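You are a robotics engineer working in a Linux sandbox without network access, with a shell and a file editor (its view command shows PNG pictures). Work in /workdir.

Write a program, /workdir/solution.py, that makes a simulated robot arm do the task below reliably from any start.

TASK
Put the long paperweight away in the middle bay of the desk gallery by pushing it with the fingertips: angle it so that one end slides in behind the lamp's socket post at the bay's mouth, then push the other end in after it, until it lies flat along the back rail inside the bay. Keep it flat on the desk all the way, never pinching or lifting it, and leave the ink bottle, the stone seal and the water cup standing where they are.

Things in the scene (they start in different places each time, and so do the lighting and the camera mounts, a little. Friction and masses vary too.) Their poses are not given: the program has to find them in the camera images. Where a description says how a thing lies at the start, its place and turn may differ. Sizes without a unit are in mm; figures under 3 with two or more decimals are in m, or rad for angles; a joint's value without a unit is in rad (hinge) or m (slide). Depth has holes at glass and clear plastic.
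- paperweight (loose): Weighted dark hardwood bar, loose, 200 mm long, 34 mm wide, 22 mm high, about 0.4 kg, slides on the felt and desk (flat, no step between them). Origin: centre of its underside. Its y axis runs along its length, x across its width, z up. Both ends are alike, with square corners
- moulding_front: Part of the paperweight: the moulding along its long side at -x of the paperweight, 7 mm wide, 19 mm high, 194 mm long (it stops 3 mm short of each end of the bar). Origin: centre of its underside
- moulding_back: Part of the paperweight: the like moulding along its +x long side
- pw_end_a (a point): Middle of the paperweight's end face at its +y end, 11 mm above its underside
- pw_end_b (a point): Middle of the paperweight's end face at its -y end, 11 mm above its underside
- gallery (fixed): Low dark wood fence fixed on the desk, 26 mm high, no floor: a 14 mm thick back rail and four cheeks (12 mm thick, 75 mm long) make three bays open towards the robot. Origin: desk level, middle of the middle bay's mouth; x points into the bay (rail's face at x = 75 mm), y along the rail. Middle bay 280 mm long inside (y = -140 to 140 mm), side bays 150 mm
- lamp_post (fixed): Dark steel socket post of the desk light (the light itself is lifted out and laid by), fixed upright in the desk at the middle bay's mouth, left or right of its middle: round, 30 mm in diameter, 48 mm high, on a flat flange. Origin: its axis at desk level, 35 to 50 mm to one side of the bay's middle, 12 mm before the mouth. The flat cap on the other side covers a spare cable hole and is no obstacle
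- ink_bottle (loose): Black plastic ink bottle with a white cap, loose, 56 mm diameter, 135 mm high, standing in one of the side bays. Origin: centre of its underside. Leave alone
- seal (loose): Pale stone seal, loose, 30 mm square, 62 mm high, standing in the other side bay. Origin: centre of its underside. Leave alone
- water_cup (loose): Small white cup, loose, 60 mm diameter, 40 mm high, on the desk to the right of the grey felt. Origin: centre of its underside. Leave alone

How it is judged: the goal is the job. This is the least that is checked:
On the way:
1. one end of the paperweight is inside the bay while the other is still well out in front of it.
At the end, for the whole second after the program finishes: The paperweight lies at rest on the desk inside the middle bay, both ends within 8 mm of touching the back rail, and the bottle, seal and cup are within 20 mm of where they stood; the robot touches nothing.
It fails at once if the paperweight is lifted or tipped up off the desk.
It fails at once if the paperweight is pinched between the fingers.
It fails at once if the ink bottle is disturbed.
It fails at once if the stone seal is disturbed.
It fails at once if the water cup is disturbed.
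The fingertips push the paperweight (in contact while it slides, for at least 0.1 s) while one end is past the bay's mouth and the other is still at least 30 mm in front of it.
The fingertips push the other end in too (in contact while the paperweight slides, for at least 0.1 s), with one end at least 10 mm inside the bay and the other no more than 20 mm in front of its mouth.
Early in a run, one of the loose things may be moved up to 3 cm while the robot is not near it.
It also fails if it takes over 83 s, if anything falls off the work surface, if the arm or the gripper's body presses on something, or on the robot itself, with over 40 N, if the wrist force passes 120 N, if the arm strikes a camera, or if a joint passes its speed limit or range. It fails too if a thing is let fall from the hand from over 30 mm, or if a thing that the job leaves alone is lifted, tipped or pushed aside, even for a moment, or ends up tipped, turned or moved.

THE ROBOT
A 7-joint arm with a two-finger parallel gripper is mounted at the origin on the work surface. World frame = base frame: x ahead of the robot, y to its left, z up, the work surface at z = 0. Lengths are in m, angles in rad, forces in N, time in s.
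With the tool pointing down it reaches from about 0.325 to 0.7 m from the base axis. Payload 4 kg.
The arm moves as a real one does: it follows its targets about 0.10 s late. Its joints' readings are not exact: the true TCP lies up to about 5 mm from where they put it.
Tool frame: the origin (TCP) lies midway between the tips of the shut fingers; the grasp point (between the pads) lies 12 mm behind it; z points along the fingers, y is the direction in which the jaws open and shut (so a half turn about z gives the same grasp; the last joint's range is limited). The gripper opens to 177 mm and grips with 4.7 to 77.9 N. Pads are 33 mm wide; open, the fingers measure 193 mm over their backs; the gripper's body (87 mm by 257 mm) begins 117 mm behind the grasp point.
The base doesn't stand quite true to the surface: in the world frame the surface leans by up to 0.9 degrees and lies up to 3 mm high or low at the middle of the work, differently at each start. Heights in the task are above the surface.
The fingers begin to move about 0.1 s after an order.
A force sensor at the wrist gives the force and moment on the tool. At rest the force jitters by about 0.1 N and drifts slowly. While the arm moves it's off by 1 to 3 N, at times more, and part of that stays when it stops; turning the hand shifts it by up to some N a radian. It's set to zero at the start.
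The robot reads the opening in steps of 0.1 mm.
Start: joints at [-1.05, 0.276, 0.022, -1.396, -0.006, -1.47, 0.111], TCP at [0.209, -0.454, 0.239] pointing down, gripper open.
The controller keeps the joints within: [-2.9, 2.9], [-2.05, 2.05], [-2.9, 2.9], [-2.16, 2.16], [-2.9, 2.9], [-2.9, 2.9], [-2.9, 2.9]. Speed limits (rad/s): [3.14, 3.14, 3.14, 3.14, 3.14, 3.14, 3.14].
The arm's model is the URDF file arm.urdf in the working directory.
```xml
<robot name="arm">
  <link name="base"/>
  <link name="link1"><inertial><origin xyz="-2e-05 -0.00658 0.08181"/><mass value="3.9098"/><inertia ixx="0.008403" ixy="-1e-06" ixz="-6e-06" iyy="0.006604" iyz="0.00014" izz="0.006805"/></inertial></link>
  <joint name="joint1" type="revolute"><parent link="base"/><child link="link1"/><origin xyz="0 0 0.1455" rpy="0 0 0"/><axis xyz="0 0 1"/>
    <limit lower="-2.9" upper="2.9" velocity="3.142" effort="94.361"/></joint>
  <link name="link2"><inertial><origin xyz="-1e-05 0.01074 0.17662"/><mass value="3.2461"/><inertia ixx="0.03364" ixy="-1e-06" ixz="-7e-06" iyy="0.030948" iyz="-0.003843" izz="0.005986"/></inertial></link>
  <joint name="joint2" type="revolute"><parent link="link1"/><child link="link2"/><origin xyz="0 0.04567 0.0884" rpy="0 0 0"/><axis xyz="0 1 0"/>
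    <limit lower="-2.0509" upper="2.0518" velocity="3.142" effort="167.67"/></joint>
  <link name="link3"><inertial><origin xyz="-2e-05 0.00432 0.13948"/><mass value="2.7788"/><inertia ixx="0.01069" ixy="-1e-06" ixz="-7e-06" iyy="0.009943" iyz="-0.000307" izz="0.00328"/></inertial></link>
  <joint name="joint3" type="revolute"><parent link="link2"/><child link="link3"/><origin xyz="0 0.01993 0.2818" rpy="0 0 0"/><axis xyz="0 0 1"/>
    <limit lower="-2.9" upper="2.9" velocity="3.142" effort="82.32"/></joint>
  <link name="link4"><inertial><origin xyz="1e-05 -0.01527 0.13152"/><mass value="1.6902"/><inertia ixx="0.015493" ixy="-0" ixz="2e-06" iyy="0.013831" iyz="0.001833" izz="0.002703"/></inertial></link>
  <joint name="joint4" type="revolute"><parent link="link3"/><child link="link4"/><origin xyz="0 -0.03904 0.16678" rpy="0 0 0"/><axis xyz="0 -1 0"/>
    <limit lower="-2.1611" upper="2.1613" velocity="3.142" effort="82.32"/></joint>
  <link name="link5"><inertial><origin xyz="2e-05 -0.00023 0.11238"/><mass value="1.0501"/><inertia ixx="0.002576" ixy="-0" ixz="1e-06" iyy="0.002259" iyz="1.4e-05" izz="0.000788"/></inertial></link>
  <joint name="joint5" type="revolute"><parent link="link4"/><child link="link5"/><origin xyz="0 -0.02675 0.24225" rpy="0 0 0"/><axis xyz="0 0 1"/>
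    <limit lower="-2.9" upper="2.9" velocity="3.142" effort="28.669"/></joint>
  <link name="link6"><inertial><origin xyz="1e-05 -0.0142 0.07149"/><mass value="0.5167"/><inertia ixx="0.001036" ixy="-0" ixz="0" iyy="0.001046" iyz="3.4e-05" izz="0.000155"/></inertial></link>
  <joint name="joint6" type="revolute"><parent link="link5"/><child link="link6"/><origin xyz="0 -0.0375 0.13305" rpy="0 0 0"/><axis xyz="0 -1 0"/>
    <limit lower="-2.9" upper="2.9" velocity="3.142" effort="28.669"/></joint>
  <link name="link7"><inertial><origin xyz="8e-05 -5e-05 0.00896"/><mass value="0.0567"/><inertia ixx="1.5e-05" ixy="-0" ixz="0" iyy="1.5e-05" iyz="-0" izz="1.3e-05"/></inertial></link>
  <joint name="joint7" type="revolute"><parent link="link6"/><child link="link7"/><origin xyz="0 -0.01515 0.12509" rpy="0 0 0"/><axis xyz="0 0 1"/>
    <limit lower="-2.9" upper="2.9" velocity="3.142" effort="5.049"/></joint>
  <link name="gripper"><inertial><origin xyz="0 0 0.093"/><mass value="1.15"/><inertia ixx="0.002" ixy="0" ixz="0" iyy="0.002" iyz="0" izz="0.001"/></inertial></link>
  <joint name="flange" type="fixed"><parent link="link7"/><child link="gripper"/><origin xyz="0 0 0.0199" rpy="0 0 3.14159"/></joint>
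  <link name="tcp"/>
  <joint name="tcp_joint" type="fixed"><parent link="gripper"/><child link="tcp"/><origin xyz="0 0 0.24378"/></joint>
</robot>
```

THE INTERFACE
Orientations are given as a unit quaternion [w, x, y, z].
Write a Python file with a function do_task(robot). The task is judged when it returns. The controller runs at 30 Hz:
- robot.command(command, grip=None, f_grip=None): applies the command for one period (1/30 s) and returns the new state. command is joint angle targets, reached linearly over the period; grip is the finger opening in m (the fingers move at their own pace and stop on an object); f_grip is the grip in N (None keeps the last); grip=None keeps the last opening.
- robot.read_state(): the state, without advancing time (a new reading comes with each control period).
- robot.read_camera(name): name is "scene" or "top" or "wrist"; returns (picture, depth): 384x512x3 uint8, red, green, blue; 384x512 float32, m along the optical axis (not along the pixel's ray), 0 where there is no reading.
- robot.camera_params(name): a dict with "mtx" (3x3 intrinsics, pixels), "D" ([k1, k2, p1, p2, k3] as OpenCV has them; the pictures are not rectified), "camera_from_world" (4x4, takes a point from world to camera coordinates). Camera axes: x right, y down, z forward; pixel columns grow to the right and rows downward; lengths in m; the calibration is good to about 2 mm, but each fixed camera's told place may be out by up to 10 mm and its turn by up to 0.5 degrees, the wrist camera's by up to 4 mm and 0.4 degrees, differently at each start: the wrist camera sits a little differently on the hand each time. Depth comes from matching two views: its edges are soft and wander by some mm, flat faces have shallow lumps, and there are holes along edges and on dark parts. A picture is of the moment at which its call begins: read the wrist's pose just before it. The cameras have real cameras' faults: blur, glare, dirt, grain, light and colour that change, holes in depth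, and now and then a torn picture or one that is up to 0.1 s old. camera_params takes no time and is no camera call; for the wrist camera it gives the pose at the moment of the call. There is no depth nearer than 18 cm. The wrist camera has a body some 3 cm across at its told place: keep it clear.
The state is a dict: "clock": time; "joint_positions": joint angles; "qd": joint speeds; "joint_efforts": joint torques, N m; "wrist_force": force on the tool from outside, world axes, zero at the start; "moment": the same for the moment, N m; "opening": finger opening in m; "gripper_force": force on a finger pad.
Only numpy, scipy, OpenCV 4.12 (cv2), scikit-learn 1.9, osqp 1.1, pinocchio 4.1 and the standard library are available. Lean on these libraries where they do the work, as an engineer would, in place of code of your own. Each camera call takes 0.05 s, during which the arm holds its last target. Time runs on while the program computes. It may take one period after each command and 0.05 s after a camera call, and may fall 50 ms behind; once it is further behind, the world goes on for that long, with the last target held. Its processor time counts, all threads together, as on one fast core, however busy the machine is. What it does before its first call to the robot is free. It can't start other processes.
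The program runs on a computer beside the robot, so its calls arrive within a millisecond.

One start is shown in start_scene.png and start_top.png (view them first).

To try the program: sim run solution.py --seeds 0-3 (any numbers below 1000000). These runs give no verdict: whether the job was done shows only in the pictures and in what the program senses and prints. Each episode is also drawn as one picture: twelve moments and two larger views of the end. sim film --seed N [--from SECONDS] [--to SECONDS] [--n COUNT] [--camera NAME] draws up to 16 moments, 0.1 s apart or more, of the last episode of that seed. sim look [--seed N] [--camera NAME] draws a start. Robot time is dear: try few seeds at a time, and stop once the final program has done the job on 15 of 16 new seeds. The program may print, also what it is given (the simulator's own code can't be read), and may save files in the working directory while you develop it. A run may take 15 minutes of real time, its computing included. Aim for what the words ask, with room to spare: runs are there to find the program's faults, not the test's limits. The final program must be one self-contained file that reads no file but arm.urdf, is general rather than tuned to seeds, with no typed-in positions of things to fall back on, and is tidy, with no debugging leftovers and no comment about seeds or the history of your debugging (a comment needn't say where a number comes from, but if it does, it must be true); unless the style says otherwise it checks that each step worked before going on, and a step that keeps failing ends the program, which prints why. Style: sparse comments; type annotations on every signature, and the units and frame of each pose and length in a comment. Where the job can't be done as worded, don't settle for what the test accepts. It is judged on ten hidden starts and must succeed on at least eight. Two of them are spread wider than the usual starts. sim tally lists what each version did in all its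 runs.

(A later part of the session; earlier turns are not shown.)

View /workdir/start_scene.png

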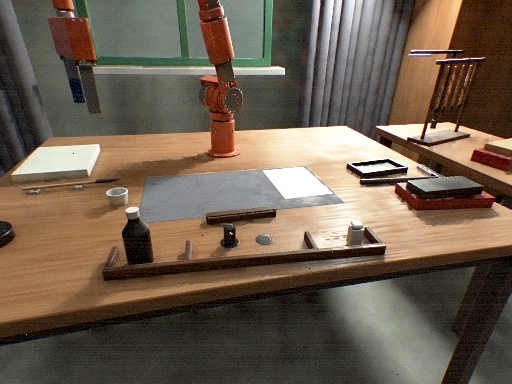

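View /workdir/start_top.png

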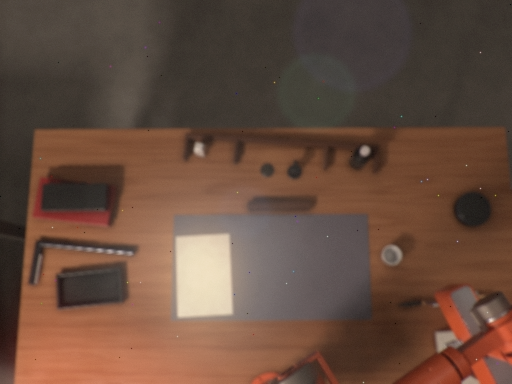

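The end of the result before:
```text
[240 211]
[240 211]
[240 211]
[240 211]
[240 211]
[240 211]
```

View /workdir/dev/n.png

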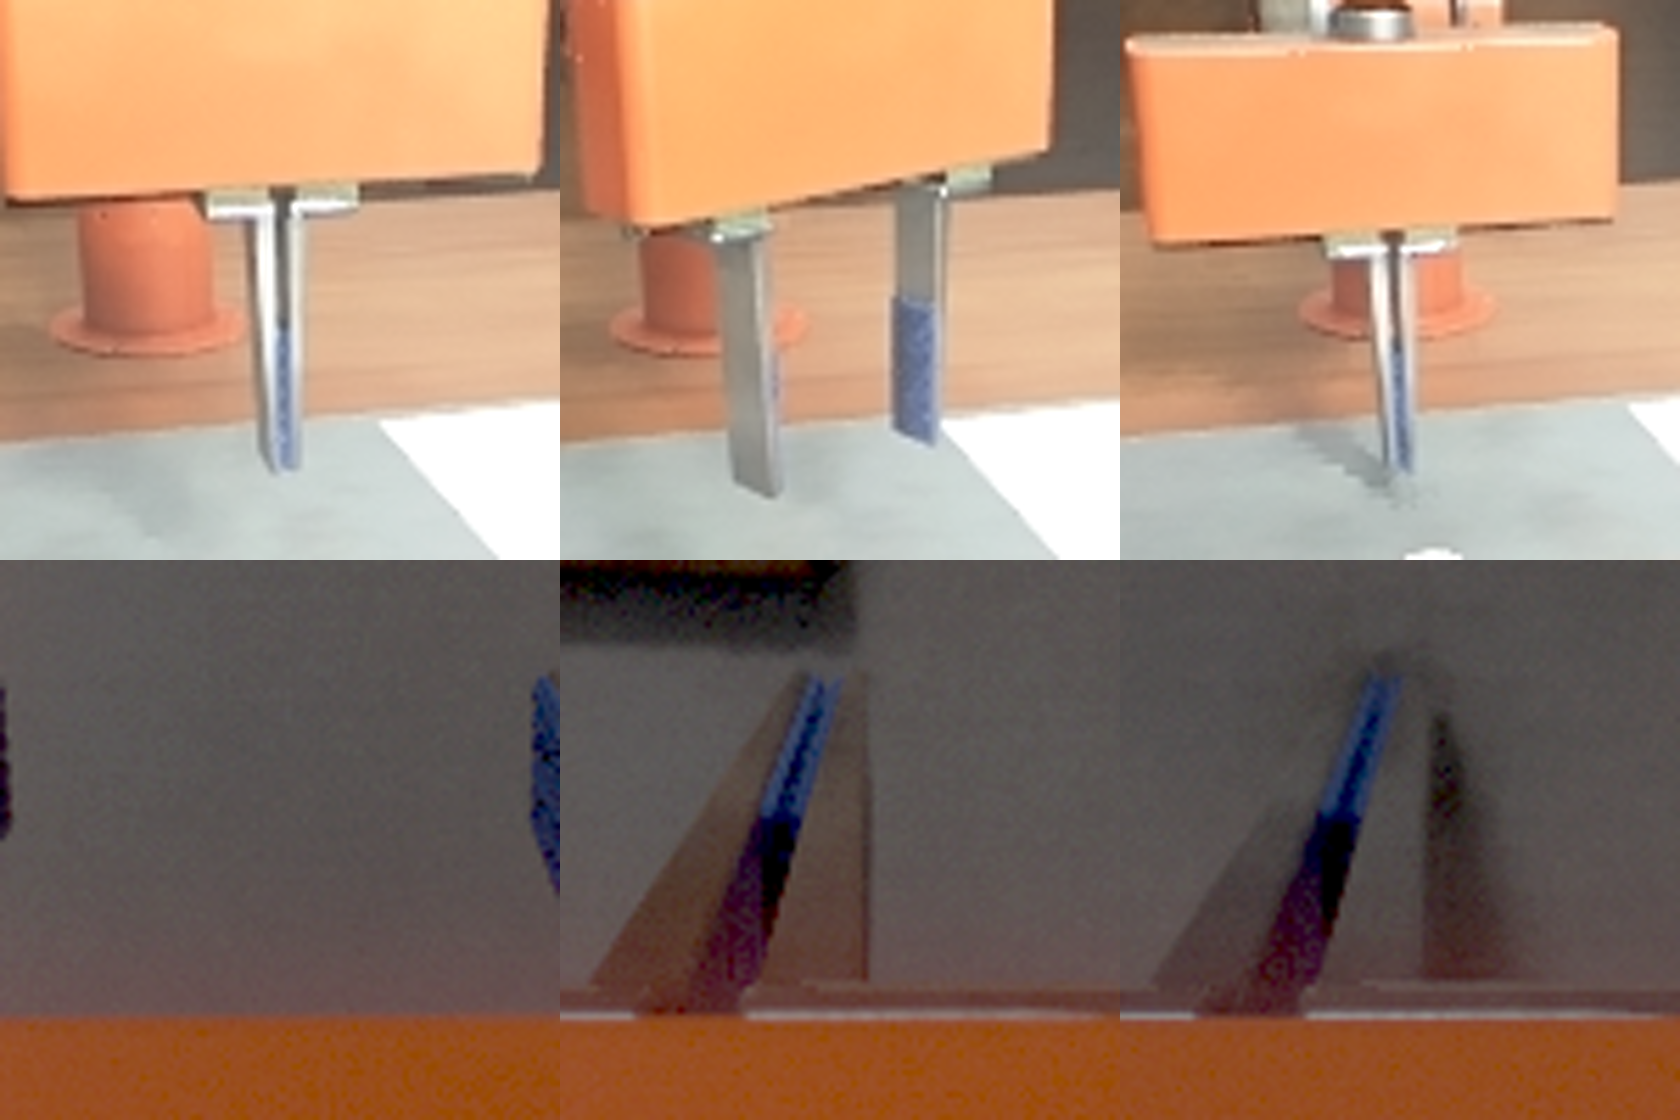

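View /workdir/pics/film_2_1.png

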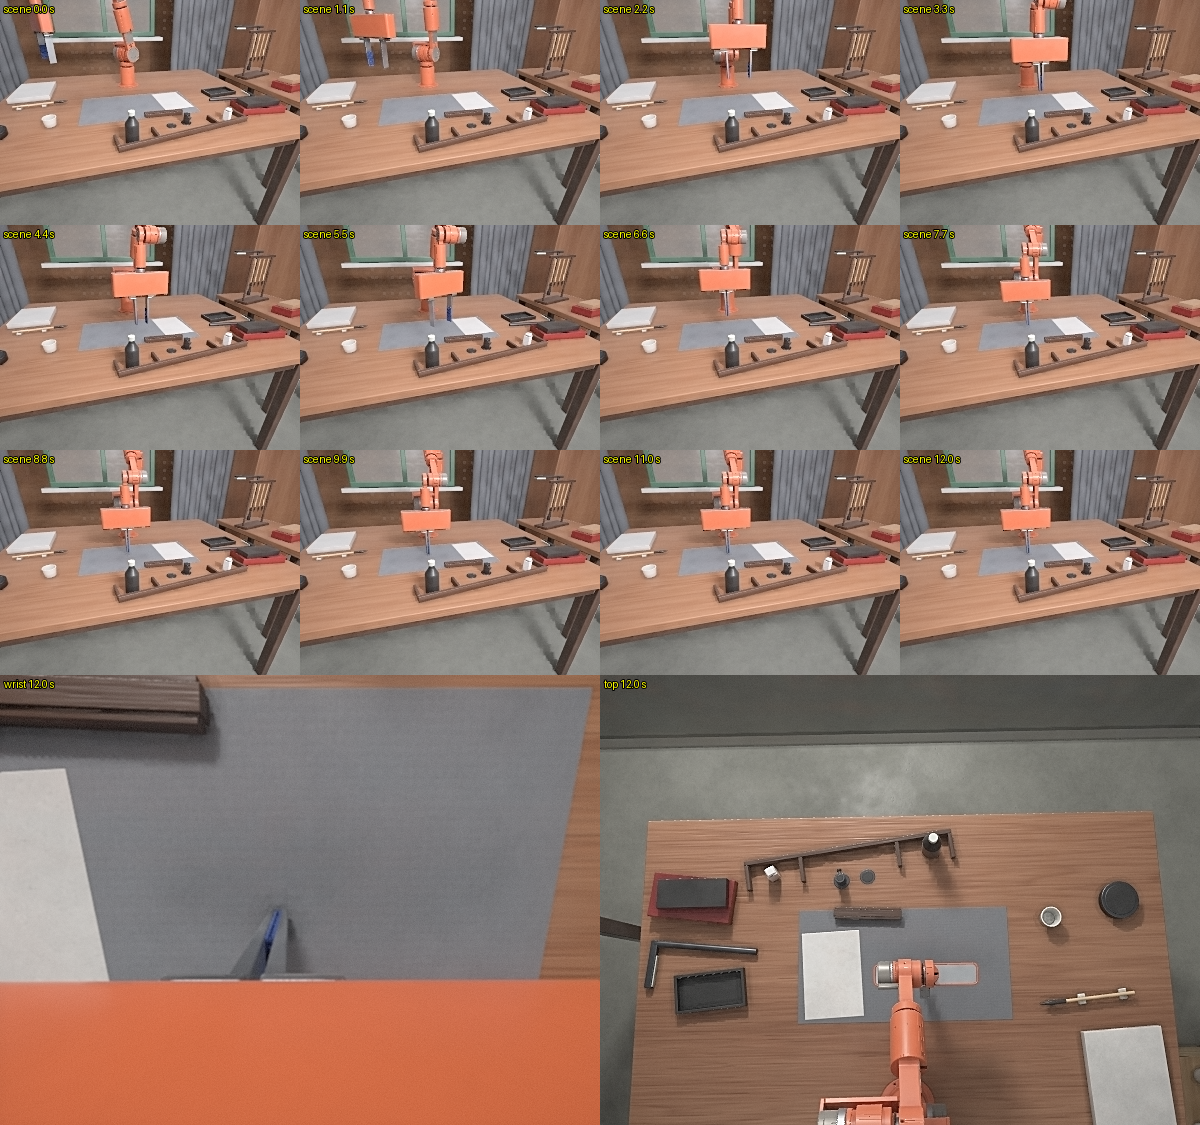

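```bash
cd /workdir; cat > solution.py <<'E'
"""Push the paperweight in behind the lamp post and flat against the gallery's back rail.

The hand stays shut and pushes with the flat back of a fingertip. Each stroke is planned
from a fresh wrist-camera view: line up, slide one end in, swing the other end in.

Lengths are in m, angles in rad, forces in N, times in s; heights are above the desk.
A planar pose is [x, y, heading], in one of two frames:
  world: the robot's base frame;
  bay:   the gallery's frame, mirrored if need be so that the post stands at +y.
The bar's heading runs along its length (towards the lead end, in the bay frame), a
finger's heading is the way its back faces, the hand's yaw is the side its camera is on.
"""
from __future__ import annotations

from dataclasses import dataclass
from typing import Any, Iterator

import cv2
import numpy as np
import pinocchio as pin
from scipy.optimize import least_squares

Array = np.ndarray

# Sizes, m. A box is (centre x, centre y, half size x, half size y) in its owner's frame.
BAR_HALF_LENGTH, BAR_HALF_WIDTH, BAR_EDGE_HEIGHT = 0.100, 0.017, 0.020
BAR_BOX = (0.0, 0.0, BAR_HALF_LENGTH, BAR_HALF_WIDTH)
RAIL_X, BAY_HALF, GALLERY_HEIGHT = 0.075, 0.140, 0.026
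GALLERY_BOXES = [(0.082, 0.0, 0.007, 0.314)] + [
    (0.0375, y, 0.0375, 0.006) for y in (-0.308, -0.146, 0.146, 0.308)]
POST_X, POST_Y_MEAN, POST_RADIUS, POST_HEIGHT = -0.012, 0.0425, 0.015, 0.048
FINGER_BOX = (0.0, 0.0, 0.0075, 0.0165)
HAND_BOX = (0.0, 0.0, 0.1285, 0.0435)

# Perception, m
CELL = 0.004
OUTLINE_HEIGHT = 0.011
TALL_HEIGHT = 0.110  # anything higher may meet the gripper's body
CAMERA_AHEAD = 0.068  # wrist camera from the tool axis

# Planning, m and rad, bay frame
SUPPORT = 0.097  # pushed off centre, the bar pivots this far from its middle
STANDOFF, BACK_OFF = 0.015, 0.008
ENTRY_ANGLE, ENTRY_GAP = np.radians(27.0), 0.013  # angle to the rail, gap to the post
LEAD_Y_MIN, LEAD_Y_GOAL, LEAD_Y_MAX = 0.074, 0.090, 0.108
LONGEST_ENTRY = 0.150
SEATED_GAP = 0.004
REACH = (0.325, 0.730)  # from the base axis

# Motion
PERIOD = 1 / 30
TRAVEL_HEIGHT, CHECK_HEIGHT, PUSH_HEIGHT = 0.165, 0.075, 0.009  # of the TCP, m
TRAVEL_SPEED, TURN_SPEED = 0.25, 1.2  # mean, m/s and rad/s
DESCENT_SPEED, PUSH_SPEED, TOUCH_SPEED = 0.07, 0.04, 0.008  # m/s
TOUCH_FORCE, LANDING_FORCE, SEAT_FORCE, JAM_FORCE = 2.5, 6.0, 7.0, 14.0  # N
SHOULDER_TO_WRIST = 0.4085  # least distance that keeps the elbow off its stop, m
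SHOULDER_HEIGHT, WRIST_TO_TCP, ARM_SIDE_OFFSET = 0.234, 0.389, 0.053  # m
LAST_STROKE_TIME = 72.0  # s
MAX_SETBACKS = 3


class TaskError(Exception):
    """A step failed for good."""


# ---------------------------------------------------------------- planar geometry

def unit(angle: Array | float) -> Array:
    return np.stack([np.cos(angle), np.sin(angle)], axis=-1)


def wrap(angle: float, period: float) -> float:
    return (angle + period / 2) % period - period / 2


def offset(poses: Array, ahead: Array | float, left: Array | float = 0.0,
           turn: float = 0.0) -> Array:
    """Poses moved by (ahead, left) m along their own axes and turned by `turn` rad."""
    x, y, heading = np.moveaxis(poses, -1, 0)
    c, s = np.cos(heading), np.sin(heading)
    return np.stack(np.broadcast_arrays(
        x + c * ahead - s * left, y + s * ahead + c * left, heading + turn), axis=-1)


def to_local(points: Array, pose: Array) -> Array:
    """Points (..., 2), m, from the frame that `pose` is given in to the pose's own."""
    dx, dy = points[..., 0] - pose[..., 0], points[..., 1] - pose[..., 1]
    c, s = np.cos(pose[..., 2]), np.sin(pose[..., 2])
    return np.stack([c * dx + s * dy, c * dy - s * dx], axis=-1)


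def box_distance(points: Array, box: tuple[float, ...]) -> Array:
    """Signed distance, m, of points in the box's owner's frame."""
    dx = np.abs(points[..., 0] - box[0]) - box[2]
    dy = np.abs(points[..., 1] - box[1]) - box[3]
    return np.hypot(np.maximum(dx, 0), np.maximum(dy, 0)) + np.minimum(np.maximum(dx, dy), 0)


def bar_distance(points: Array, bar: Array) -> Array:
    """Signed distance, m; points and bar pose in the same frame."""
    return box_distance(to_local(points, bar), BAR_BOX)


def gallery_distance(points: Array, gallery: Array) -> Array:
    """Signed distance, m; points and gallery pose in the same frame."""
    local = to_local(points, gallery)
    return np.min([box_distance(local, box) for box in GALLERY_BOXES], axis=0)


@dataclass
class Bay:
    pose: Array  # the gallery's, world
    post_y: float  # m, gallery frame (not mirrored)

    @property
    def side(self) -> float:
        return float(np.sign(self.post_y))

    def post_distance(self, points: Array) -> Array:
        """Signed distance, m, of world points."""
        centre = offset(self.pose, POST_X, self.post_y)[:2]
        return np.linalg.norm(points - centre, axis=-1) - POST_RADIUS

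    def points_from_world(self, points: Array) -> Array:
        """World points to the bay frame, m."""
        return to_local(points, self.pose) * [1.0, self.side]

    def bar_from_world(self, bar: Array) -> Array:
        """World bar pose to the bay frame, heading for the post's side."""
        return np.r_[self.points_from_world(bar[:2]), self.side * (bar[2] - self.pose[2]) % np.pi]

    def to_world(self, poses: Array) -> Array:
        """Bay-frame poses to the world."""
        world = offset(self.pose, poses[..., 0], self.side * poses[..., 1])
        world[..., 2] += self.side * poses[..., 2]
        return world


# ---------------------------------------------------------------- perception

class View:
    """A depth picture as world points with their heights above the desk, m."""

    def __init__(self, depths: list[Array], params: dict[str, Array]) -> None:
        depth, valid = self._merge(depths)
        rows, cols = np.mgrid[:depth.shape[0], :depth.shape[1]]
        mtx = np.asarray(params["mtx"])
        rays = np.dstack([(cols - mtx[0, 2]) / mtx[0, 0], (rows - mtx[1, 2]) / mtx[1, 1]])
        if np.any(params["D"]):
            pixels = np.dstack([cols, rows]).reshape(-1, 1, 2).astype(float)
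            rays = cv2.undistortPoints(pixels, mtx, np.asarray(params["D"])).reshape(rays.shape)
        pose = np.linalg.inv(params["camera_from_world"])
        self.eye = pose[:3, 3]
        self.points = np.dstack([rays * depth[..., None], depth]) @ pose[:3, :3].T + self.eye
        self.plane = self._fit_desk(self.points[::4, ::4][valid[::4, ::4]])
        self.height = self.points[..., 2] - self.points[..., :2] @ self.plane[:2] - self.plane[2]
        self.valid = valid & (self.height > -0.02)

    @staticmethod
    def _merge(depths: list[Array]) -> tuple[Array, Array]:
        """Median of the readings at each pixel, pinholes filled, and where it is valid."""
        stack = np.sort(np.where(np.array(depths) > 0, depths, np.inf), axis=0)
        count = np.isfinite(stack).sum(axis=0)
        middle = np.take_along_axis(stack, np.array([np.maximum(count - 1, 0) // 2, count // 2]), 0)
        depth = np.where(count > 0, middle.mean(axis=0), 0).astype(np.float32)
        weight = cv2.GaussianBlur((count > 0).astype(np.float32), (5, 5), 0.8)
        return cv2.GaussianBlur(depth, (5, 5), 0.8) / np.maximum(weight, 1e-6), weight > 0.45

    @staticmethod
    def _fit_desk(points: Array) -> Array:
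        """(a, b, c) of the desk's plane z = a x + b y + c, world, m."""
        points = points[(np.abs(points[:, 2]) < 0.05) & (np.hypot(*points[:, :2].T) < 0.85)]
        if len(points) < 300:
            raise TaskError("the desk does not show in the depth picture")
        basis = np.c_[points[:, :2], np.ones(len(points))]
        plane = np.array([0.0, 0.0, np.median(points[:, 2])])
        for band in (0.02, 0.01, 0.006, 0.004):
            near = np.abs(basis @ plane - points[:, 2]) < band
            plane = np.linalg.lstsq(basis[near], points[near, 2], rcond=None)[0]
        return plane

    def relief(self, centre: Array, radius: float) -> tuple[Array, Array]:
        """Square grid about `centre`: cell centres (world, m) and -1 (desk) to 1 (raised)."""
        size = 2 * int(radius / CELL) + 1
        corner = centre - CELL * (size // 2)
        usable = self.valid & (self.height < 0.04)
        index = np.rint((self.points[usable][:, :2] - corner) / CELL).astype(int)
        inside = np.all((index >= 0) & (index < size), axis=1)
        flat = index[inside] @ [size, 1]
        raised = np.clip(self.height[usable][inside] / OUTLINE_HEIGHT - 1, -1, 1)
        total = np.bincount(flat, raised, size * size)
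        grid = total / np.maximum(np.bincount(flat, minlength=size * size), 1)
        cells = corner + CELL * np.moveaxis(np.mgrid[:size, :size], 0, -1)
        return cells, grid.reshape(size, size).astype(np.float32)

    def outline(self) -> tuple[Array, Array]:
        """Sight lines at which the height crosses OUTLINE_HEIGHT.

        Returns their world x, y at that height (m) and their drift per unit of height.
        """
        level = np.where(self.valid & (self.height < 0.06), self.height - OUTLINE_HEIGHT, np.nan)
        found = []
        for a, b in ((np.s_[:-1, :], np.s_[1:, :]), (np.s_[:, :-1], np.s_[:, 1:])):
            cross = level[a] * level[b] < 0
            share = (level[a][cross] / (level[a][cross] - level[b][cross]))[:, None]
            found.append((1 - share) * self.points[a][cross] + share * self.points[b][cross])
        points = np.vstack(found)
        sight = self.eye - points
        return points[:, :2], sight[:, :2] / sight[:, 2:]

    def clutter(self, bay: Bay, bar: Array) -> Array:
        """Rows [x, y, height] (bay frame, m) on all but the gallery, post and bar (world)."""
        raised = self.valid & (self.height > 0.014) & (self.height < TRAVEL_HEIGHT - 0.02)
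        raised = cv2.morphologyEx(raised.astype(np.uint8), cv2.MORPH_OPEN, np.ones((3, 3))) > 0
        xy, height = self.points[raised][:, :2], self.height[raised]
        known = (((gallery_distance(xy, bay.pose) < 0.015) | (bar_distance(xy, bar) < 0.025))
                 & (height < 0.04)) | ((bay.post_distance(xy) < 0.04) & (height < 0.07))
        found = np.c_[bay.points_from_world(xy), height][~known]
        return np.unique(np.rint(found / [0.008, 0.008, 0.02]), axis=0) * [0.008, 0.008, 0.02]


def match_shape(cells: Array, grid: Array, boxes: list[tuple[float, ...]],
                headings: Array) -> tuple[Array, float]:
    """World pose at which the boxes stand out best from a flat surround, and a score up to 1."""
    half = int(max(np.hypot(abs(b[0]) + b[2], abs(b[1]) + b[3]) for b in boxes) / CELL) + 6
    patch = CELL * np.moveaxis(np.mgrid[-half:half + 1, -half:half + 1], 0, -1)
    best, best_score = np.zeros(3), -np.inf
    for heading in headings:
        local = to_local(patch, np.array([0.0, 0.0, heading]))
        distance = np.min([box_distance(local, box) for box in boxes], axis=0)
        body, surround = distance < 0, (distance > 0.004) & (distance < 0.018)
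        kernel = (body / body.sum() - surround / surround.sum()) / 2
        score = cv2.filter2D(grid, -1, kernel.astype(np.float32), borderType=cv2.BORDER_CONSTANT)
        peak = np.unravel_index(np.argmax(score), score.shape)
        if score[peak] > best_score:
            best, best_score = np.r_[cells[peak], heading], float(score[peak])
    return best, best_score


def find_bay(view: View) -> Bay:
    """Rough gallery pose and post side from a view of the whole desk."""
    cells, grid = view.relief(np.array([np.mean(REACH), 0.0]), 0.6)
    pose, score = match_shape(cells, grid, GALLERY_BOXES, np.radians(np.arange(-44, 45, 2)))
    if score < 0.3:
        raise TaskError(f"the gallery was not found (match {score:.2f})")
    high = view.points[view.valid & (view.height > 0.02) & (view.height < 0.07)][:, :2]
    bays = [Bay(pose, side * POST_Y_MEAN) for side in (1, -1)]
    counts = [np.sum(bay.post_distance(high) < 0.008) for bay in bays]
    if max(counts) < 10:
        raise TaskError("the lamp post was not found")
    return bays[int(np.argmax(counts))]


def find_bar(view: View, bay: Bay, guess: Array | None) -> Array | None:
    """Rough world pose of the bar, near `guess` (world) or else anywhere before the bay."""
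    if guess is None:
        cells, grid = view.relief(offset(bay.pose, -0.15)[:2], 0.36)
        headings = np.radians(np.arange(0, 180, 4))
    else:
        cells, grid = view.relief(guess[:2], 0.20)
        headings = guess[2] + np.radians(np.arange(-39, 40, 3))
    fixed = (gallery_distance(cells, bay.pose) < 0.005) | (bay.post_distance(cells) < 0.008)
    grid[fixed] = -0.5
    pose, score = match_shape(cells, grid, [BAR_BOX], headings)
    return pose if score > 0.45 else None


def refine(view: View, bay: Bay, bar: Array) -> tuple[Bay, Array, Array]:
    """Fit gallery, post and bar (world) to the view's outlines.

    Also returns the length of outline, m, that agrees with each of the three.
    """
    xy, drift = view.outline()

    def distances(state: Array) -> Array:
        def along_sight(top: float, count: int) -> Array:
            return xy + np.linspace(0, top - OUTLINE_HEIGHT, count)[:, None, None] * drift

        return np.array([
            gallery_distance(along_sight(GALLERY_HEIGHT, 2), state[:3]).min(axis=0),
            Bay(state[:3], state[3]).post_distance(along_sight(POST_HEIGHT, 6)).min(axis=0),
            bar_distance(along_sight(BAR_EDGE_HEIGHT, 2), state[4:]).min(axis=0)])

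    def residuals(state: Array) -> Array:
        return np.r_[distances(state).min(axis=0), 0.2 * scale * (state - start)]

    state = start = np.r_[bay.pose, bay.post_y, bar]
    scale = np.array([1, 1, 0.1, 1, 1, 1, 0.1])
    for gate, softness in ((0.030, 0.005), (0.006, 0.0015)):
        near = np.flatnonzero(distances(state).min(axis=0) < gate)
        xy, drift = xy[near], drift[near]
        state = least_squares(residuals, state, loss="cauchy", f_scale=softness,
                              x_scale=1 / scale, ftol=1e-4, max_nfev=15).x
    seen = [CELL * len(np.unique(np.rint(xy[np.abs(d) < 0.003] / CELL), axis=0))
            for d in distances(state)]
    return Bay(state[:3], float(state[3])), state[4:], np.array(seen)


# ---------------------------------------------------------------- planning (bay frame)

@dataclass
class Stroke:
    name: str
    bars: Array  # the bar's expected poses, bay frame
    fingers: Array  # the fingers' poses, from the standoff on, bay frame
    seats: bool = False  # ends by pressing the bar against the rail


def make_stroke(name: str, bars: Array, contact: tuple[float, float], facing: float) -> Stroke:
    """Fingers held flat on `contact` (bar frame, m), facing `facing` rad off its heading."""
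    touching = offset(offset(bars, *contact, facing), -FINGER_BOX[2])
    return Stroke(name, bars, np.vstack([offset(touching[0], -STANDOFF), touching]))


def end_stroke(bar: Array, distance: float) -> Stroke:
    """Push the bar lengthwise by `distance` m."""
    bars = offset(bar, np.linspace(0, distance, 10))
    contact = (-np.sign(distance) * BAR_HALF_LENGTH, 0.0)
    return make_stroke("shift lengthwise", bars, contact, 0.0 if distance > 0 else np.pi)


def arc(bar: Array, pivot: float, turn: float) -> Array:
    """Poses of the bar turning by `turn` rad about the point `pivot` m along its axis."""
    return offset(offset(bar, pivot) + np.outer(np.linspace(0, turn, 16), [0, 0, 1]), -pivot)


def side_stroke(bar: Array, pivot: float, turn: float) -> Stroke:
    """Push on a long side so that the bar follows arc(bar, pivot, turn).

    Astride the bar's middle the flat of the finger steers both ends; further out it moves
    only the nearer one.
    """
    lever = 0.05 if abs(pivot) <= SUPPORT else 0.008 * (SUPPORT / pivot) ** 2
    leftward = -np.sign(pivot * turn)
    contact = (-np.sign(pivot) * lever, -leftward * BAR_HALF_WIDTH)
    return make_stroke("angle", arc(bar, pivot, turn), contact, leftward * np.pi / 2)


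def rail_gaps(bar: Array) -> Array:
    """Gaps, m, between the rail and the trailing and lead ends."""
    ends = offset(bar, np.array([-BAR_HALF_LENGTH, BAR_HALF_LENGTH]), -BAR_HALF_WIDTH)
    return RAIL_X - ends[:, 0]


def is_put_away(bar: Array) -> bool:
    return bool(np.all(np.abs(rail_gaps(bar)) < SEATED_GAP) and abs(bar[1]) < BAY_HALF / 2)


class Planner:
    """Picks the next stroke. All poses and points are in the bay frame, m and rad."""

    def __init__(self, bay: Bay, clutter: Array) -> None:
        self.bay = bay
        self.post = np.array([POST_X, abs(bay.post_y)])
        self.loose = clutter[np.hypot(clutter[:, 0] + 0.1, clutter[:, 1]) < 0.48]
        self.tall = self.loose[self.loose[:, 2] > TALL_HEIGHT, :2]
        self.cheeks = np.array([(x, y + side * half_y) for _, y, _, half_y in GALLERY_BOXES[1:]
                                for side in (-1, 1) for x in np.linspace(0, RAIL_X, 8)])

    @staticmethod
    def _gaps(poses: Array, box: tuple[float, ...], points: Array) -> Array:
        return box_distance(to_local(points, poses[:, None]), box).min(axis=1, initial=1.0)

    def _fixed_gaps(self, poses: Array, box: tuple[float, ...]) -> Array:
        return np.minimum(self._gaps(poses, box, self.cheeks),
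                          self._gaps(poses, box, self.post[None]) - POST_RADIUS)

    def is_clear(self, stroke: Stroke, margin: float) -> bool:
        """Whether the stroke is in reach and the bar stays `margin` m off post and cheeks."""
        def keeps(gaps: Array, least: float) -> bool:
            return gaps.min() >= min(least, gaps[0] - 0.001)

        radii = np.hypot(*self.bay.to_world(stroke.fingers)[:, :2].T)
        return bool(
            REACH[0] < radii.min() and radii.max() < REACH[1]
            and keeps(self._fixed_gaps(stroke.bars, BAR_BOX), margin)
            and self._fixed_gaps(stroke.fingers, FINGER_BOX).min() > 0.007
            and stroke.fingers[:, 0].max() < RAIL_X - 0.025
            and self._gaps(stroke.fingers, HAND_BOX, self.tall).min() > 0.012
            and self._gaps(stroke.fingers, FINGER_BOX, self.loose[:, :2]).min() > 0.018
            and keeps(self._gaps(stroke.bars, BAR_BOX, self.loose[:, :2]), 0.018))

    def swing(self, bar: Array) -> Stroke | None:
        """Swing the trailing end in, if the lead end is far enough behind the post."""
        lead = offset(bar, SUPPORT)
        trailing_inside = offset(bar, -BAR_HALF_LENGTH)[0] > BAR_HALF_WIDTH
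        if lead[0] < 0.02 or (lead[1] < LEAD_Y_MIN - 0.003 and not trailing_inside):
            return None
        bars = arc(bar, SUPPORT, np.pi / 2 - bar[2])
        bars[:, 0] += np.linspace(0, RAIL_X - BAR_HALF_WIDTH - 0.005 - lead[0], len(bars))
        for lever in (0.03, 0.045, 0.06, 0.075):
            stroke = make_stroke("swing in", bars, (-lever, BAR_HALF_WIDTH), -np.pi / 2)
            stroke.seats = True
            if self.is_clear(stroke, 0.0):
                return stroke
        return None

    def entry(self, bar: Array, margin: float) -> Stroke | None:
        """Slide the lead end in behind the post, along the rail once it meets it."""
        angle = np.pi / 2 - bar[2]
        least = 0.0 if offset(bar, BAR_HALF_LENGTH)[0] > 0.04 else np.radians(22)
        if not least < angle < np.radians(38):
            return None
        tails = offset(bar, np.arange(0, 0.4, 0.003) - BAR_HALF_LENGTH)
        diagonal = np.hypot(2 * BAR_HALF_LENGTH, BAR_HALF_WIDTH)
        on_rail = (np.arccos(np.clip((RAIL_X - tails[:, 0]) / diagonal, -1, 1))
                   + np.arcsin(BAR_HALF_WIDTH / diagonal))
        tails[:, 2] = np.maximum(tails[:, 2], on_rail)
        corners = offset(tails, 2 * BAR_HALF_LENGTH, -BAR_HALF_WIDTH)
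        lead_y = offset(tails, 2 * BAR_HALF_LENGTH)[:, 1]
        home = ((lead_y > LEAD_Y_GOAL) & (corners[:, 0] > RAIL_X - 0.004)) | (lead_y > LEAD_Y_MAX)
        last = int(np.argmax(home))
        if last == 0 or corners[last, 0] < RAIL_X - 0.025:
            return None
        bars = offset(tails[:last + 1], BAR_HALF_LENGTH)
        stroke = make_stroke("slide in", bars, (-BAR_HALF_LENGTH, 0.0), 0.0)
        return stroke if self.is_clear(stroke, margin) else None

    def _alignments(self, bar: Array) -> Iterator[tuple[float, float, float]]:
        """(cost, pivot, turn) of side strokes that put the bar on a line into the bay."""
        for angle in ENTRY_ANGLE + np.radians([-2, 0, 2, 4, 7]):
            normal = unit(-angle)
            turn = np.pi / 2 - angle - bar[2]
            for gap in ENTRY_GAP + np.array([-0.003, 0.0, 0.004, 0.009]):
                short = normal @ (self.post - bar[:2]) + POST_RADIUS + gap + BAR_HALF_WIDTH
                pivot = short / (normal @ unit(bar[2]))
                if SUPPORT < abs(pivot) < 1e3:
                    cost = 3 * abs(angle - ENTRY_ANGLE) + 30 * abs(gap - ENTRY_GAP)
                    yield cost + abs(pivot * turn), pivot, turn

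    def _preparations(self, bar: Array) -> Iterator[Stroke]:
        for sign in (1, -1):
            for distance in np.arange(0.02, 0.21, 0.015):
                yield end_stroke(bar, sign * distance)
            for turn in np.radians(np.arange(5, 76, 5)):
                yield side_stroke(bar, SUPPORT, sign * turn)
                yield side_stroke(bar, -SUPPORT, sign * turn)

    def line_up(self, bar: Array, spare: float) -> Stroke | None:
        """First stroke of the cheapest way onto a line into the bay, with `spare` m of room."""
        options = [(cost, None, bar, pivot, turn) for cost, pivot, turn in self._alignments(bar)]
        for first in self._preparations(bar):
            if self.is_clear(first, spare):
                after = first.bars[-1]
                effort = 1 + np.linalg.norm(first.fingers[-1, :2] - first.fingers[0, :2])
                options += [(effort + cost, first, after, pivot, turn)
                            for cost, pivot, turn in self._alignments(after)
                            if abs(pivot) > SUPPORT + 2 * spare]
        for _, first, start, pivot, turn in sorted(options, key=lambda option: option[0]):
            stroke = side_stroke(start, pivot, turn)
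            if (self.is_clear(stroke, spare + (0.008 if first else 0.0))
                    and self.entry(stroke.bars[-1], 0.006)):
                return first or stroke
        return None

    def next_stroke(self, bar: Array) -> Stroke:
        stroke = self.swing(bar) or self.entry(bar, 0.003)
        if stroke and not stroke.seats:
            length = np.linalg.norm(stroke.bars[-1, :2] - bar[:2])
            if length > LONGEST_ENTRY:
                return end_stroke(bar, length - 0.8 * LONGEST_ENTRY)
        stroke = stroke or self.line_up(bar, 0.009) or self.line_up(bar, 0.002)
        if stroke is None:
            raise TaskError("no clear stroke leads into the bay from where the paperweight lies")
        return stroke


# ---------------------------------------------------------------- motion

class Arm:
    """Moves the shut hand, pointing down. A hand pose is [x, y, z, yaw] of the TCP, world."""

    def __init__(self, robot: Any) -> None:
        self.robot = robot
        self.model = pin.buildModelFromUrdf("arm.urdf")
        self.data = self.model.createData()
        self.tcp = self.model.getFrameId("tcp")
        self.state = robot.read_state()
        self.q = np.array(self.state["joint_positions"])
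        tool = self._tool(self.q)
        self.pose = np.r_[tool.translation, np.arctan2(tool.rotation[1, 0], tool.rotation[0, 0])]

    def _tool(self, q: Array) -> pin.SE3:
        pin.framesForwardKinematics(self.model, self.data, q)
        return self.data.oMf[self.tcp].copy()

    @staticmethod
    def _orientation(pose: Array) -> Array:
        """Straight down, but leaning where the elbow could not fold far enough for that."""
        radius = np.hypot(*pose[:2])
        rise = pose[2] + WRIST_TO_TCP - SHOULDER_HEIGHT
        nearest = np.sqrt(max(SHOULDER_TO_WRIST ** 2 - rise ** 2, 0) + ARM_SIDE_OFFSET ** 2)
        lean = max(nearest - radius, 0) / WRIST_TO_TCP
        c, s = unit(pose[3])
        down = np.array([[c, s, 0], [s, -c, 0], [0, 0, -1]])
        return pin.exp3(lean / radius * np.array([-pose[1], pose[0], 0])) @ down

    def step(self, pose: Array) -> None:
        q, rotation = self.q, self._orientation(pose)
        for _ in range(3):
            tool = self._tool(q)
            error = np.r_[pose[:3] - tool.translation, pin.log3(rotation @ tool.rotation.T)]
            jac = pin.computeFrameJacobian(self.model, self.data, q, self.tcp,
                                           pin.LOCAL_WORLD_ALIGNED)
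            elbow_up = -0.05 * q[2] * np.eye(7)[2]
            q = q + elbow_up + jac.T @ np.linalg.solve(
                jac @ jac.T + 1e-5 * np.eye(6), error - jac @ elbow_up)
        if (np.any(np.abs(q) > self.model.upperPositionLimit - 0.005)
                or np.any(np.abs(q - self.q) > 0.85 * PERIOD * self.model.velocityLimit)):
            raise TaskError("a move would take a joint past its range or speed")
        self.q, self.pose = q, pose.copy()
        self.state = self.robot.command(q, grip=0.0, f_grip=20.0)

    def settle(self, duration: float) -> None:
        for _ in range(round(duration / PERIOD)):
            self.step(self.pose)

    def measured_pose(self) -> Array:
        return np.r_[self._tool(np.array(self.state["joint_positions"])).translation, self.pose[3]]

    def force(self) -> Array:
        return np.array(self.state["wrist_force"])

    def follow(self, waypoints: Array, speed: float, force_limit: float = 30.0,
               ramp: float = 0.4) -> bool:
        """Pass through hand poses at `speed` m/s; False if the force limit cut it short."""
        path = np.vstack([self.pose, waypoints])
        steps = np.diff(path, axis=0)
        times = np.r_[0, np.cumsum(1e-6 + np.maximum(
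            np.linalg.norm(steps[:, :3], axis=1) / speed, np.abs(steps[:, 3]) / TURN_SPEED))]
        window = np.hanning(round(ramp / PERIOD) + 2)[1:-1]
        progress = np.cumsum(np.convolve(np.ones(int(times[-1] / PERIOD) + 1), window))
        rest = self.force()
        for time in times[-1] * progress / progress[-1]:
            self.step(np.array([np.interp(time, times, column) for column in path.T]))
            if np.linalg.norm(self.force() - rest) > force_limit:
                return False
        return True

    def travel(self, *waypoints: Array) -> None:
        if not self.follow(np.array(waypoints), TRAVEL_SPEED, ramp=0.5):
            raise TaskError("the hand met something on its way")

    def touch(self, displacement: Array, force: float) -> bool:
        """Creep by up to `displacement` (world, m) until `force` is felt."""
        return not self.follow(self.pose + np.r_[displacement, 0], TOUCH_SPEED, force, ramp=0.1)


# ---------------------------------------------------------------- the job

class Job:
    def __init__(self, robot: Any) -> None:
        self.robot = robot
        self.arm = Arm(robot)
        view = self.view("top")
        self.bay = find_bay(view)
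        bar = find_bar(view, self.bay, None)
        if bar is None:
            raise TaskError("the paperweight was not found")
        self.bar = bar  # world
        self.desk = view.plane  # z = a x + b y + c, world, m
        self.desk_touched = False
        self.first_clutter = self.clutter = view.clutter(self.bay, bar)

    def view(self, camera: str) -> View:
        params = self.robot.camera_params(camera)
        return View([self.robot.read_camera(camera)[1] for _ in range(3)], params)

    def hand_pose(self, xy: Array, height: float, yaw: float) -> Array:
        """Hand pose over world point `xy`, `height` m above the desk."""
        return np.r_[xy, self.desk @ np.r_[xy, 1.0] + height, yaw]

    def above_hand(self, height: float) -> Array:
        return self.hand_pose(self.arm.pose[:2], height, self.arm.pose[3])

    def survey(self) -> None:
        """Measure gallery, post and bar in one wrist view."""
        for shift in (0.0, 0.04, -0.04):
            bar = self.bay.bar_from_world(self.bar)
            rear = min(bar[0] - BAR_HALF_LENGTH * abs(np.cos(bar[2])), 0.0)
            eye_x = min(rear + 0.05, (rear + RAIL_X) / 2 - 0.045)
            spot = self.bay.to_world(np.array([eye_x - CAMERA_AHEAD, 0.6 * bar[1] + shift, 0.0]))
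            self.arm.travel(self.above_hand(TRAVEL_HEIGHT),
                            self.hand_pose(spot[:2], TRAVEL_HEIGHT, spot[2]))
            self.arm.settle(0.35)
            view = self.view("wrist")
            rough = find_bar(view, self.bay, self.bar)
            if rough is None:
                rough = find_bar(view, self.bay, None)
            if rough is None:
                continue
            bay, bar, seen = refine(view, self.bay, rough)
            if np.all(seen > [0.25, 0.03, 0.15]) and abs(abs(bay.post_y) - POST_Y_MEAN) < 0.014:
                self.bay, self.bar = bay, bar
                self.clutter = np.vstack([self.first_clutter, view.clutter(bay, bar)])
                if not self.desk_touched:
                    self.desk = view.plane
                return
        raise TaskError("the wrist camera cannot make out the gallery, post and paperweight")

    def bar_has_moved(self) -> bool:
        self.arm.settle(0.3)
        view = self.view("wrist")
        rough = find_bar(view, self.bay, self.bar)
        if rough is None:
            return False
        bar = refine(view, self.bay, rough)[1]
        ends = np.array([-BAR_HALF_LENGTH, BAR_HALF_LENGTH])
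        return bool(np.linalg.norm((offset(bar, ends) - offset(self.bar, ends))[:, :2],
                                   axis=1).max() > 0.010)

    def lower(self) -> bool:
        """Bring the fingertips to pushing height, feeling for the desk the first time."""
        if not self.arm.follow(self.above_hand(PUSH_HEIGHT), DESCENT_SPEED, LANDING_FORCE):
            return False
        self.arm.settle(0.2)
        if not self.desk_touched:
            if not self.arm.touch(np.array([0, 0, -2.5 * PUSH_HEIGHT]), TOUCH_FORCE):
                raise TaskError("the desk is not where the camera shows it")
            error = self.arm.measured_pose()[2] - self.above_hand(0.0)[2]
            self.desk = self.desk + [0, 0, error]
            self.desk_touched = True
            self.arm.follow(self.above_hand(PUSH_HEIGHT), DESCENT_SPEED, ramp=0.15)
            self.arm.settle(0.2)
        return True

    def push(self, stroke: Stroke) -> str | None:
        """Carry out a stroke; returns what went wrong, if anything did."""
        fingers = self.bay.to_world(stroke.fingers)
        bearing = np.arctan2(fingers[0, 1], fingers[0, 0])
        middle = fingers[:, 2].mean()
        yaws = fingers[:, 2] - middle + bearing + wrap(middle + np.pi / 2 - bearing, np.pi)
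        path = np.array([self.hand_pose(f[:2], PUSH_HEIGHT, yaw) for f, yaw in zip(fingers, yaws)])
        self.arm.travel(self.hand_pose(path[0, :2], TRAVEL_HEIGHT, yaws[0]),
                        self.hand_pose(path[0, :2], CHECK_HEIGHT, yaws[0]))
        if self.bar_has_moved():
            return "the paperweight has moved"
        if not self.lower():
            return "the fingers came down on something"
        problem = None
        if not self.arm.follow(path[1:], PUSH_SPEED, JAM_FORCE):
            problem = "the paperweight jammed"
        elif stroke.seats:
            self.arm.touch(np.r_[0.014 * unit(fingers[-1, 2]), 0], SEAT_FORCE)
        reached = np.argmin(np.linalg.norm(path[1:, :2] - self.arm.pose[:2], axis=1))
        self.bar = self.bay.to_world(stroke.bars[reached])
        back = np.r_[-BACK_OFF * unit(fingers[reached + 1, 2]), 0, 0]
        self.arm.follow(self.arm.pose + back, PUSH_SPEED, np.inf, ramp=0.2)
        self.arm.settle(0.1)
        return problem

    def run(self) -> None:
        setbacks = 0
        while True:
            self.survey()
            bar = self.bay.bar_from_world(self.bar)
            if is_put_away(bar):
                gaps = np.round(1000 * rail_gaps(bar), 1)
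                print(f"Done: the ends are {gaps[0]} and {gaps[1]} mm from the rail.")
                return
            if self.arm.state["clock"] > LAST_STROKE_TIME:
                raise TaskError("no time is left for another stroke")
            stroke = Planner(self.bay, self.clutter).next_stroke(bar)
            problem = self.push(stroke)
            print(f"{self.arm.state['clock']:.1f} s, {stroke.name}: {problem or 'pushed'}")
            setbacks += problem is not None
            if setbacks > MAX_SETBACKS:
                raise TaskError(f"strokes keep failing, the last because {problem}")


def do_task(robot: Any) -> None:
    try:
        Job(robot).run()
    except TaskError as error:
        print(f"Stopped: {error}.")
E
cat > dev/off.py <<'E'
import sys,pickle,glob,time; sys.path.insert(0,'.')
from solution import *
np.set_printoptions(precision=4,suppress=True)
o=pickle.load(open(glob.glob('dev/p_*.pkl')[0],'rb'))
v=View([o['top'][2]],o['top'][0]); bay=find_bay(v); bar=find_bar(v,bay,None); print(bay,bay.bar_from_world(bar),len(v.clutter(bay,bar)))
out,log=pickle.load(open(glob.glob('dev/q_*.pkl')[0],'rb'))
t=time.process_time(); v=View([out[0][3],out[1][3]],out[0][1]); t1=time.process_time(); bay=find_bay(v); bar=find_bar(v,bay,None); print(bay,bar,bay.bar_from_world(bar),v.plane,t1-t,time.process_time()-t)
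cl=v.clutter(bay,bar)
for n,p,im,d,s,T in out:
    if n!='wrist': continue
    t=time.process_time(); v=View([d],p); r=find_bar(v,bay,bar)
    if r is None: print('none'); continue
    b,br,seen=refine(v,bay,r); print(b,br,b.bar_from_world(br),seen,v.plane,v.plane@[.363,-.05,1],time.process_time()-t)
t=time.process_time(); b=bay.bar_from_world(bar); P=Planner(bay,cl)
while not is_put_away(b):
    s=P.next_stroke(b); b=s.bars[-1]; print(s.name,b,s.fingers[[0,-1]],time.process_time()-t)
    if s.seats: break
E
python3 dev/off.py
```

```text
Bay(pose=array([ 0.5995, -0.016 , -0.1396]), post_y=0.0425) [-0.1386  0.0339  1.6755] 1323
Bay(pose=array([0.6595, 0.168 , 0.1396]), post_y=0.0425) [0.539  0.1231 1.5359] [-0.1256 -0.0277  1.3963] [-0.0152  0.0069  0.0042] 0.16023210100000007 1.1554398459999997
Bay(pose=array([0.661 , 0.1552, 0.1488]), post_y=0.0011085056237461449) [0.5419 0.1104 1.5374] [-0.1245 -0.0266  1.3886] [0.92  0.028 0.428] [-0.0231  0.0016  0.0085] 8.135333120495858e-06 0.467982879
Bay(pose=array([0.661 , 0.1554, 0.1494]), post_y=0.03605697281794029) [0.5415 0.1104 1.5303] [-0.1249 -0.0267  1.3809] [0.94  0.08  0.452] [-0.0229  0.0016  0.0084] -1.6582377373989057e-05 0.3640270389999998
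Bay(pose=array([0.6632, 0.1433, 0.1493]), post_y=0.04706955975339686) [0.5421 0.11   1.5368] [-0.1247 -0.0149  1.3875] [0.324 0.1   0.46 ] [-0.0239  0.0013  0.0094] 0.0006499256233673568 0.3819275790000001
Bay(pose=array([0.6618, 0.1529, 0.139 ]), post_y=-0.0009148771607874153) [0.5407 0.1078 1.5361] [-0.1261  0.0279  1.7445] [0.412 0.02  0.416] [-0.0245 -0.0001  0.0098] 0.0008743738572570617 0.3644954819999997
Bay(pose=array([0.6595, 0.168 , 0.1396]), post_y=0.0425) [0.5422 0.1103 1.5286] [-0.1242 -0.0408  1.3889] [0.    0.    0.352] [-0.0221  0.0025  0.0086] 0.0004456078833937997 0.25200589900000026
Bay(pose=array([0.6595, 0.168 , 0.1396]), post_y=0.0425) [0.5426 0.1098 1.5355] [-0.1239 -0.0414  1.3959] [0.    0.    0.184] [-0.0217  0.0023  0.0085] 0.0004724865473768984 0.206971845
shift lengthwise [-0.1317 -0.0621  1.3963] [[-0.1043  0.093   4.5379]
 [-0.113   0.0437  4.5379]] 0.24710935900000042
angle [-0.0318 -0.0955  1.0996] [[-0.1705 -0.0547 -0.1745]
 [-0.0534 -0.0839 -0.4712]] 0.49550330900000006
slide in [0.0158 0.0014 1.1156] [[-0.0874 -0.2047  1.0996]
 [-0.0315 -0.0952  1.1156]] 0.5006376550000002
swing in [ 0.053  -0.0085  1.5708] [[-0.0329 -0.0082 -0.4552]
 [ 0.0285 -0.0385  0.    ]] 0.5039900060000004
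/workdir/solution.py:426: RuntimeWarning: divide by zero encountered in scalar divide
  pivot = short / (normal @ unit(bar[2]))
```

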